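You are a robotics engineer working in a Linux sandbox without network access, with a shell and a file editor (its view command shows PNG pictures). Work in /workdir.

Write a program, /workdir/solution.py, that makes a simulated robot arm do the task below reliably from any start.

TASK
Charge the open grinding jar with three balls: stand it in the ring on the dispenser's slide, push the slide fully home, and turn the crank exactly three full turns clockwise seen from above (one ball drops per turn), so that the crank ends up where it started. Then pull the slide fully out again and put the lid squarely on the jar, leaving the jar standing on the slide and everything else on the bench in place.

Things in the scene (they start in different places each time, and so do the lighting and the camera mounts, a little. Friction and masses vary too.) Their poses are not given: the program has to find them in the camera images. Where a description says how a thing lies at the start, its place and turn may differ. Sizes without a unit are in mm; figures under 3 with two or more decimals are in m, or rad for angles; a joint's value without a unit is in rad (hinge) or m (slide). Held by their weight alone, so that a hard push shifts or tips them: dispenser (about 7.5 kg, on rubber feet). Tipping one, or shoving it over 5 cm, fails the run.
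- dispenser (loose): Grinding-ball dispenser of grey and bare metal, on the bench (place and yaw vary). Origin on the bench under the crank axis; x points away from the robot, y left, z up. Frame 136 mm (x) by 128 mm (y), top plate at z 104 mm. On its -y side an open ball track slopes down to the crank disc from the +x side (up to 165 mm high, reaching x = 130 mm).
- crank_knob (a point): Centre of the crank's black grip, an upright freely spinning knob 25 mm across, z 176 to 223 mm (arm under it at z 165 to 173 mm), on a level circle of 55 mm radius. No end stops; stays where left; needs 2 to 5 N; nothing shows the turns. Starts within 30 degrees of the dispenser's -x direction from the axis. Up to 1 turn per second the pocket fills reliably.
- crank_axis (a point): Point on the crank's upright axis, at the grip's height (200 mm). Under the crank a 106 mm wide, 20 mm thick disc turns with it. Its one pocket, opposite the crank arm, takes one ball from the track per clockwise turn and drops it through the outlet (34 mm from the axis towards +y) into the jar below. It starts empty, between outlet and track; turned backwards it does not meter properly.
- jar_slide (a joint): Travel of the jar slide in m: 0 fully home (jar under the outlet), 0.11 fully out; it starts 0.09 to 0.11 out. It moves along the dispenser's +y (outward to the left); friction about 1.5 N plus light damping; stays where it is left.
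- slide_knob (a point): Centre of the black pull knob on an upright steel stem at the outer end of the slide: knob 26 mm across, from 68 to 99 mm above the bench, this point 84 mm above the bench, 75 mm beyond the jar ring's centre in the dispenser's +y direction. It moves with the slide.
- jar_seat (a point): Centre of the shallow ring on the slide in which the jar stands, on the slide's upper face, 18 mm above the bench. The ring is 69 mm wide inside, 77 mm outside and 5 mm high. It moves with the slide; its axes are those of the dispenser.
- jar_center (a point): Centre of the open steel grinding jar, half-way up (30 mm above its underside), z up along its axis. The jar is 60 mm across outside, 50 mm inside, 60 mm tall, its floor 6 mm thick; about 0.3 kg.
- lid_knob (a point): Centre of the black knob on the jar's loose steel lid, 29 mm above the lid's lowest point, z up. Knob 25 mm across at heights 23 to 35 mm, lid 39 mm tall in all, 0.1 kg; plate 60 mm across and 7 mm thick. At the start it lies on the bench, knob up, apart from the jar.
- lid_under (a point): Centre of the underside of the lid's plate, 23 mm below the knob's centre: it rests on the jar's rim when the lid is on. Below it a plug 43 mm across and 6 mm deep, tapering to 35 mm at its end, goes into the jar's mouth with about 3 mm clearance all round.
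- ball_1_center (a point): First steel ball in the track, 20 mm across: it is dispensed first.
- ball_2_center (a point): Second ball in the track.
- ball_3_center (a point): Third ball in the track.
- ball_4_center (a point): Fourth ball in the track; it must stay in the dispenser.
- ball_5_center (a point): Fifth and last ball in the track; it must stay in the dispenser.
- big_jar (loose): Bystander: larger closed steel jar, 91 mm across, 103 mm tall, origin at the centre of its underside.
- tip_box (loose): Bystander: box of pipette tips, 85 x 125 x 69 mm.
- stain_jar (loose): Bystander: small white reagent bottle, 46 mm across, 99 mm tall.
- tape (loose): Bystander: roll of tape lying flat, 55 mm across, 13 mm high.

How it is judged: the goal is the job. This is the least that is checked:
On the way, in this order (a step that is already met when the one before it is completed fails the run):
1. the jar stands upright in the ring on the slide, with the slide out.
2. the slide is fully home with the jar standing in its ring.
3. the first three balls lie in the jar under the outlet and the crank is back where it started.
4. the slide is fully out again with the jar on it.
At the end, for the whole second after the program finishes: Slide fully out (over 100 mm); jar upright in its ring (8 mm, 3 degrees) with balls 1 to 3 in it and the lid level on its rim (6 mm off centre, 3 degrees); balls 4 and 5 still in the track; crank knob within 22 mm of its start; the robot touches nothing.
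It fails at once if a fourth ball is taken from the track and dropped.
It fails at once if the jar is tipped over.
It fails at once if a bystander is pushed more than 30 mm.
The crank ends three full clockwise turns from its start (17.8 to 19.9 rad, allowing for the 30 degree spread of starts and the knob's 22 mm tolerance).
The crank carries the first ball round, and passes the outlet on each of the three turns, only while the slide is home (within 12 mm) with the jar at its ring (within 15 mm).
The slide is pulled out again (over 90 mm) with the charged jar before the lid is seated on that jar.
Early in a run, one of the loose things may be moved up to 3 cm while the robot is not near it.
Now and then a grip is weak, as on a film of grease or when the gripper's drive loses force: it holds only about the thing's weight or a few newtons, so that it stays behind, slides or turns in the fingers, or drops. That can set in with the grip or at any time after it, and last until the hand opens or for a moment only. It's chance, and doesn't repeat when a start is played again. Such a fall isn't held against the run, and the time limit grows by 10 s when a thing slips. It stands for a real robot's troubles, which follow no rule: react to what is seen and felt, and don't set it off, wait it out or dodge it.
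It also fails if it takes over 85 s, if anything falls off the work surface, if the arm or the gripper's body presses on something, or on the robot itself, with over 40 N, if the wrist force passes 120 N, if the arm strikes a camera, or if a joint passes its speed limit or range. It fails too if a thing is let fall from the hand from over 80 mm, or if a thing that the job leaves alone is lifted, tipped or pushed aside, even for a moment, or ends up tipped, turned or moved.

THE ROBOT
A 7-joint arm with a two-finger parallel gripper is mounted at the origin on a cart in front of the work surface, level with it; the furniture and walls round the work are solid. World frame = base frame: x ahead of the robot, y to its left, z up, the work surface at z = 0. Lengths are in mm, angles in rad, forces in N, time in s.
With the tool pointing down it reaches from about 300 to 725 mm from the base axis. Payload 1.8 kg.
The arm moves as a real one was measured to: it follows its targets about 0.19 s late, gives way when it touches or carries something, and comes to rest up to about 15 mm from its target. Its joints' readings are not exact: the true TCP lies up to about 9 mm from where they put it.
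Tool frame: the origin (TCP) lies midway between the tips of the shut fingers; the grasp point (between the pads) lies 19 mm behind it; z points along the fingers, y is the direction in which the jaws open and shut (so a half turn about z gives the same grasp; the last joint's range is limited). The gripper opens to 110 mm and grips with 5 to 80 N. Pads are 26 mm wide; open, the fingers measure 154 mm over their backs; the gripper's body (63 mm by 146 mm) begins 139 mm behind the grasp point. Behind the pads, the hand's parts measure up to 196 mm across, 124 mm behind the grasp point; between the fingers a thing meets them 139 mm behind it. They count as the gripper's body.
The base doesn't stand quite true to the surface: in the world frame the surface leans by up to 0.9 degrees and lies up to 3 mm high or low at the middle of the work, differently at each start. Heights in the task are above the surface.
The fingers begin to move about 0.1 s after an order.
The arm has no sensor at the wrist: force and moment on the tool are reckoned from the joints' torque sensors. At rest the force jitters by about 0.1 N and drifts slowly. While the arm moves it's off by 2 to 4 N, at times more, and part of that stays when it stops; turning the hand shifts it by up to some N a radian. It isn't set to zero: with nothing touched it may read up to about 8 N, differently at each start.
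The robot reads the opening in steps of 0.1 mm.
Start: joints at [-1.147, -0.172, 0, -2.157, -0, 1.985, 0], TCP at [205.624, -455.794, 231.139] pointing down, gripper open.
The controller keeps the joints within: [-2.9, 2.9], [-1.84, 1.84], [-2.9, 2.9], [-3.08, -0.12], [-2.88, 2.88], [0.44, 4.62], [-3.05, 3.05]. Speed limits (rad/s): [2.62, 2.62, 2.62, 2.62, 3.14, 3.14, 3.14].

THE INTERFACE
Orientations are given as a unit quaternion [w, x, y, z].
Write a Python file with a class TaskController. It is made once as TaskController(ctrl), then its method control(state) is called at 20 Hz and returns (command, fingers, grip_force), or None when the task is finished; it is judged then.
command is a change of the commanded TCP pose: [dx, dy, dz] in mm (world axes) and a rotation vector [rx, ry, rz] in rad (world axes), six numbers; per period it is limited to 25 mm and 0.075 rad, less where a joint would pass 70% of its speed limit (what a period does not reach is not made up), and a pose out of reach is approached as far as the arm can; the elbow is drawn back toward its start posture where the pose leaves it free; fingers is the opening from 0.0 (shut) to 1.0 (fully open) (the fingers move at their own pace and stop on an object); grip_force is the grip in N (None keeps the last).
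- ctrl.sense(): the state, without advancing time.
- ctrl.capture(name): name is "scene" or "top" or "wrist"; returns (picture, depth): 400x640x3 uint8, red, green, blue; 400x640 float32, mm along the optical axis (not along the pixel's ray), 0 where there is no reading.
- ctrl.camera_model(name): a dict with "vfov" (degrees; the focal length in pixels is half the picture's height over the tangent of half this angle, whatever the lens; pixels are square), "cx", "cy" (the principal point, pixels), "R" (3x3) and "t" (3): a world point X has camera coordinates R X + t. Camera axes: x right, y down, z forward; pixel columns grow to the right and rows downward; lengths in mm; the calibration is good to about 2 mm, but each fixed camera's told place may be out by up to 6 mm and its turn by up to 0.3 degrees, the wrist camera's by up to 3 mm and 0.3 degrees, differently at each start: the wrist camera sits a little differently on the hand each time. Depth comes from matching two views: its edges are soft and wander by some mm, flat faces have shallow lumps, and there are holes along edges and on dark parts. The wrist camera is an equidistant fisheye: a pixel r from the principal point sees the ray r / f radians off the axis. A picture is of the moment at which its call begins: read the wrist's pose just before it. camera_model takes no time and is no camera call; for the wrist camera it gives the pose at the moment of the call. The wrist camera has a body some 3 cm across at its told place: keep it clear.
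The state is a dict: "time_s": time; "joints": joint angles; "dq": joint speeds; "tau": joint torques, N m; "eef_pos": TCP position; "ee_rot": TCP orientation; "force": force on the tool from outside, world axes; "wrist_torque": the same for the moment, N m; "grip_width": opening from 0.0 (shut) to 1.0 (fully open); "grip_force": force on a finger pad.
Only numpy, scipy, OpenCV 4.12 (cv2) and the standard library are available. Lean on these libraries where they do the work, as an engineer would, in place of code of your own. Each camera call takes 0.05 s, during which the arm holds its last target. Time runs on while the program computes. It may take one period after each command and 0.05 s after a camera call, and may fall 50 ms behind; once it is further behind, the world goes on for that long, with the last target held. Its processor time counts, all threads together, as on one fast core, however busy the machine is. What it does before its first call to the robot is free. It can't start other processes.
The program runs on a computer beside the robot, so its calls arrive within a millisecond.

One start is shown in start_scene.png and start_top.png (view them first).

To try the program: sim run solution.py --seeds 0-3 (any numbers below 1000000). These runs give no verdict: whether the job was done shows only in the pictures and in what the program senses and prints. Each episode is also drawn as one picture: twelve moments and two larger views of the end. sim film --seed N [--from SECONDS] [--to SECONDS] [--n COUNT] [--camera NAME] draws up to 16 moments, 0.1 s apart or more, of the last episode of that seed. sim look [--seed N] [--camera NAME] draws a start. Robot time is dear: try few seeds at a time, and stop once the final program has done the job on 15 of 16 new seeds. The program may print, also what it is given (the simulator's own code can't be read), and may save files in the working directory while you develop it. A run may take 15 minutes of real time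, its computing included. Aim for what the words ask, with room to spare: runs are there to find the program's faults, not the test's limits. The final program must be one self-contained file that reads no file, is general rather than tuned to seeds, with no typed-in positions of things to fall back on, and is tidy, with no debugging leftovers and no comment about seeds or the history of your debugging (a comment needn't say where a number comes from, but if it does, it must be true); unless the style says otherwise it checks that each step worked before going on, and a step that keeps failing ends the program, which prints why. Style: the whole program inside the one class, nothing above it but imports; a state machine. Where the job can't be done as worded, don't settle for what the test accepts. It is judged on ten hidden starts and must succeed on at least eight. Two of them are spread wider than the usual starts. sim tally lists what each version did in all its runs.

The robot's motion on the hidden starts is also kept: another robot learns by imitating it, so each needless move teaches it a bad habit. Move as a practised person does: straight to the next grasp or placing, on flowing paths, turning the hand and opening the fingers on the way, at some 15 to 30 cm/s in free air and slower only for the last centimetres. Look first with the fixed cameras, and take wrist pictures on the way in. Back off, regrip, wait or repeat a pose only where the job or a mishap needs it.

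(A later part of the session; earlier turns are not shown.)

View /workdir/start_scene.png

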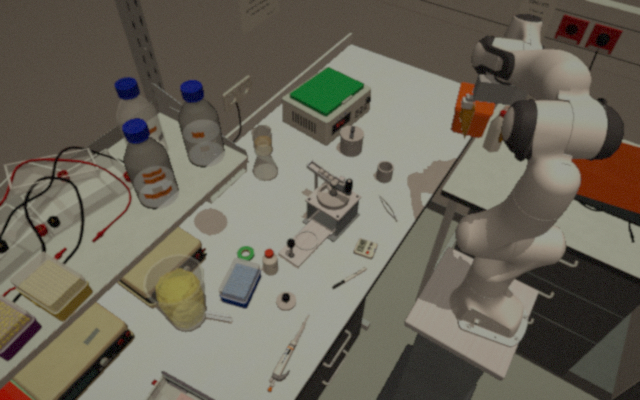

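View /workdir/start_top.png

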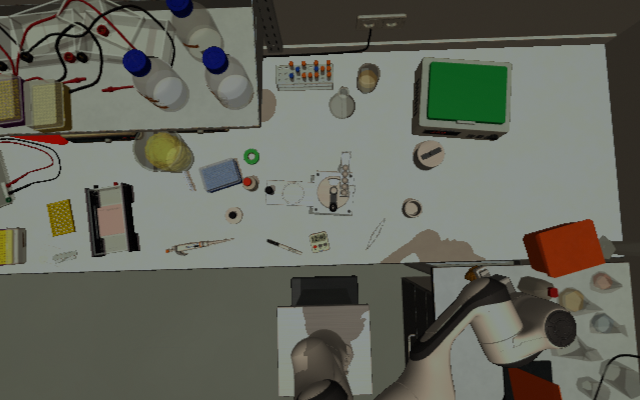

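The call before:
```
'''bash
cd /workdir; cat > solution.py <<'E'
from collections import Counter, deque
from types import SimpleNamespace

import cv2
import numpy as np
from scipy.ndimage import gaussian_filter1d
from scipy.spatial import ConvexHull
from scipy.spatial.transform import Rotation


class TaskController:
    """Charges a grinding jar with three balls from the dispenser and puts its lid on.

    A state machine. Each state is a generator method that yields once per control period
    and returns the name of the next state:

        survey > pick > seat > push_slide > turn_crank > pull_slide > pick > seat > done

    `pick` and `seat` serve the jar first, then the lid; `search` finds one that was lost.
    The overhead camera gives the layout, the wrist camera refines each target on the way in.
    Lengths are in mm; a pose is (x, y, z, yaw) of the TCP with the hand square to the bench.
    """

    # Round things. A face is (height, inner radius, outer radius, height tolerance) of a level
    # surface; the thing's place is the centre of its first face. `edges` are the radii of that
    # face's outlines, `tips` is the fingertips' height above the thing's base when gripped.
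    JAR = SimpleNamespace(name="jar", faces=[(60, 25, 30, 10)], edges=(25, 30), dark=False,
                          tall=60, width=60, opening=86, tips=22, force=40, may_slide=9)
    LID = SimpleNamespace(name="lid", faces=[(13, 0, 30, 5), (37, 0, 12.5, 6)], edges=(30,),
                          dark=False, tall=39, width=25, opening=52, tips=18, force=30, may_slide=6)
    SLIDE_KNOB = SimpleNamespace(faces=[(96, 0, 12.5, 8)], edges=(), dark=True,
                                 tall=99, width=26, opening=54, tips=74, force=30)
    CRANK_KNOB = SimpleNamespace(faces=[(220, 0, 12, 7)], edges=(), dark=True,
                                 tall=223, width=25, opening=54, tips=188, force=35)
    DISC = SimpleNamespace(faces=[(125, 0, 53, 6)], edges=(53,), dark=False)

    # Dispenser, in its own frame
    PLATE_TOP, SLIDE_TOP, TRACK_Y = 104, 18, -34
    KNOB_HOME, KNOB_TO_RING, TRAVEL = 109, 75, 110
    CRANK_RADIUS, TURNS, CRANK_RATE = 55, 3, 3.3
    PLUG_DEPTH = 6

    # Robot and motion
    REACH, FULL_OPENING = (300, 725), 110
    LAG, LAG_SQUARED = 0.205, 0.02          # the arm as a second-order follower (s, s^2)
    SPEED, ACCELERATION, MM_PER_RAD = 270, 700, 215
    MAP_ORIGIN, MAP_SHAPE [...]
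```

```text
seed 0: ran (27.82 s, 0.68 s of it while the program computed)
  peaks (forces smoothed over 0.04 s; joint_speed as a share of its limit): {'wrist_N': 49.96, 'joint_speed': 0.39}
  printed:
    /workdir/dev/try.py:803: RuntimeWarning: invalid value encountered in sqrt
      scores.append(np.minimum(self._correlate(on, face / face.sum()) * 2, 1) ** 0.5 * (
    3.6 s: the way down to the jar is blocked; trying again
    7.2 s: the way down to the jar is blocked; trying again
    12.4 s: the way down to the jar is blocked; trying again
    17.8 s: the fingers missed the jar; trying again
    26.3 s: the jar slid in the fingers; trying again
    Stopped: the way down to the jar is blocked (4 times)
seed 0 drawn, picture: /workdir/pics/film_22_0.png
1 run
0.00-0.05 survey -> pick [ 205.9 -456.3  232. ] w109.9
      1.06 #1 JAR [ 425.  -338.1   56.3] lvl 56.1 sc 0.57 rgb[2.5 1.5] tool[  49.3 -173.6  183.5]
      1.41 #2 JAR [ 425.  -339.2   57.1] lvl 56.0 sc 0.70 rgb[0. 2.] tool[  77.3 -101.8  178.3]
      1.76 #3 JAR [ 427.  -338.7   59.3] lvl 56.9 sc 0.75 rgb[0. 2.] tool[ 59.9 -49.4 117.3]
      2.11 #4 JAR [ 428.9 -337.9   61.3] lvl 58.3 sc 0.71 rgb[-1.5  1. ] tool[ 25.4 -24.3  65.5]
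0.05-2.21 pick/transit -> None [ 422.8 -329.2   81.7] w86.0
      2.46 #5 JAR [ 430.3 -337.5   62.5] lvl 58.9 sc 0.73 rgb[-2.   0.5] tool[ 3.2 -4.5 16. ]
2.21-3.56 pick/descend -> touched [ 430.  -352.4   62.8] w86.0
0.05-3.56 pick -> search [ 430.  -352.4   62.8] w86.0
3.56-4.06 search/transit -> None [ 430.3 -365.1   99. ] w86.0
3.56-4.36 search -> pick [ 423.4 -333.   104.9] w86.0
      4.36 #6 JAR [ 427.9 -335.    62.7] lvl 58.7 sc 0.62 rgb[-2.  -0.5] tool[-0.6  7.5 39.7]
      4.36 #6 SLIDE_KNOB None
      4.72 #7 JAR [ 427.4 -334.4   61.7] lvl 58.3 sc 0.68 rgb[-1.5  0.5] tool[ -4.6 -11.7  56.2]
4.36-4.82 pick/transit -> None [ 431.5 -308.6   81.7] w86.0
      5.07 #8 JAR [ 428.7 -333.9   62.7] lvl 58.9 sc 0.72 rgb[-2.  -0.5] tool[ 4.8  6.1 15.1]
4.82-7.17 pick/descend -> touched [ 431.5 -344.4   61.3] w86.0
4.36-7.17 pick -> search [ 431.5 -344.4   61.3] w86.0
7.17-7.67 search/transit -> None [ 433.6 -355.6   97.6] w86.0
7.17-7.97 search -> pick [ 426.7 -330.4  107.7] w86.0
      7.97 #9 JAR [ 428.8 -332.4   62.6] lvl 58.7 sc 0.66 rgb[-1.  0.] tool[-0.5  7.3 40.8]
      7.97 #9 SLIDE_KNOB None
      8.32 #10 JAR [ 428.3 -331.9   61.8] lvl 58.4 sc 0.60 rgb[-1.5  0.5] tool[ 1.6 -5.9 50.1]
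7.97-8.43 pick/transit -> None [ 428.  -305.5   81.7] w86.0
      8.68 #11 JAR [ 429.  -331.9   62.4] lvl 58.9 sc 0.74 rgb[-1.5 -1. ] tool[ 1.7  2.9 23.5]
      9.62 #12 JAR [ 429.  -331.3   62.5] lvl 58.8 sc 0.74 rgb[-2.   0.5] tool[-17.7  -2.8  14.7]
      10.12 #13 JAR [ 429.  -331.8   62.5] lvl 58.8 sc 0.76 rgb[-2.  -0.5] tool[-22.9  -2.3  18.4]
      10.62 #14 JAR [ 428.9 -331.4   62.3] lvl 58.7 sc 0.70 rgb[-2.   0.5] tool[-18.2  -7.   19.1]
      11.12 #15 JAR [ 429.  -331.4   62.4] lvl 58.9 sc 0.73 rgb[-2. -1.] tool[-14.4  -9.6  18.6]
      11.62 #16 JAR [ 430.1 -322.9   62.5] lvl 59.1 sc 0.70 rgb[-1.  -0.5] tool[ -9.9 -19.7  13.9]
8.43-12.43 pick/descend -> touched [ 428.6 -314.2   24.2] w86.0
7.97-12.43 pick -> search [ 428.6 -314.2   24.2] w86.0
12.43-13.07 search/transit -> None [ 442.6 -336.2  105.8] w86.0
12.43-13.38 search -> pick [ 420.4 -311.6  112.3] w86.0
      13.38 #17 JAR [ 432.7 -318.    62.2] lvl 58.4 sc 0.62 rgb[-1.5  0.5] tool[12.1 10.2 54.9]
      13.38 #17 SLIDE_KNOB [489.5 121.5  95.2] lvl 96.0 sc 0.37 rgb[0. 0.] tool[ 202.7 -389.4   16.3]
      13.73 #18 JAR [ 432.2 -317.4   62.1] lvl 58.5 sc 0.68 rgb[-1.5  0.5] tool[ -1.1 -21.3  45.7]
13.38-13.83 pick/transit -> None [ 416.7 -309.5   97.1] w86.0
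      14.08 #19 JAR [ 433.3 -317.4   62.6] lvl 58.8 sc 0.73 rgb[-1. -1.] tool[ 0.6  7.1 24. ]
13.83-16.58 pick/descend -> arrived [ 434.8 -317.9   26.7] w86.0
17.43-17.77 pick/release -> None [ 425.  -310.8   25.1] w79.1
16.58-17.77 pick/grip -> False [ 425.  -310.8   25.1] w79.1
13.38-17.77 pick -> search [ 425.  -310.8   25.1] w79.1
17.77-18.43 search/transit -> None [ 435.2 -319.5  103. ] w86.0
17.77-18.73 search -> pick [ 424.7 -311.8  102. ] w86.0
      18.73 #21 JAR [ 470.7 -294.9   62.5] lvl 58.7 sc 0.61 rgb[-1.5  0. ] tool[49.2  4.3 36.1]
      18.73 #21 SLIDE_KNOB None
      19.07 #22 JAR [ 469.4 -295.4   61.4] lvl 58.3 sc 0.59 rgb[-1.  1.] tool[ 36.7 -15.   64.7]
      19.43 #23 JAR [ 471.1 -295.2   62.8] lvl 59.0 sc 0.79 rgb[-1.5 -1. ] tool[29.4  9.3 27.7]
18.73-19.73 pick/transit -> None [ 459.7 -284.6   86.7] w86.0
      19.77 #24 JAR [ 472.2 -295.6   63.1] lvl 58.9 sc 0.73 rgb[-1.  -1.5] tool[-3.2 16.6 23.4]
      20.12 #25 JAR [ 471.6 -294.7   62.7] lvl 58.9 sc 0.71 rgb[-1.5 -1. ] tool[  2.2 -16.6  18. ]
19.73-22.62 pick/descend -> arrived [ 471.8 -294.6   26.3] w86.0
22.62-22.97 pick/grip -> True [ 466.3 -290.4   25.9] w56.2
18.73-22.97 pick -> seat [ 466.3 -290.4   25.9] w56.2
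22.97-23.42 seat/transit -> sliding [ 466.1 -289.7   50.3] w56.2
      23.42 #27 JAR [ 460.  -299.3   63.5] lvl 58.9 sc 0.32 rgb[0. 0.] tool[-11.3   2.8 -26.1]
23.42-26.12 seat/descend -> touched [ 454.5 -276.8   13.8] w56.3
26.12-26.32 seat/release -> None [ 467.4 -292.7   26.1] w78.3
22.97-26.32 seat -> pick [ 467.4 -292.7   26.1] w78.3
      26.37 #28 JAR [ 466.7 -307.1   65.6] lvl 61.7 sc 0.72 rgb[-1.5 -2.5] tool[-13.7   6.3 -39.3]
26.37-26.47 pick/descend -> touched [ 462.4 -286.5    0.9] w85.6
26.32-26.47 pick -> stopped [ 462.4 -286.5    0.9] w85.6
cpu max [(0.1, 0.22), (16.7, 0.12), (22.7, 0.12)]
```

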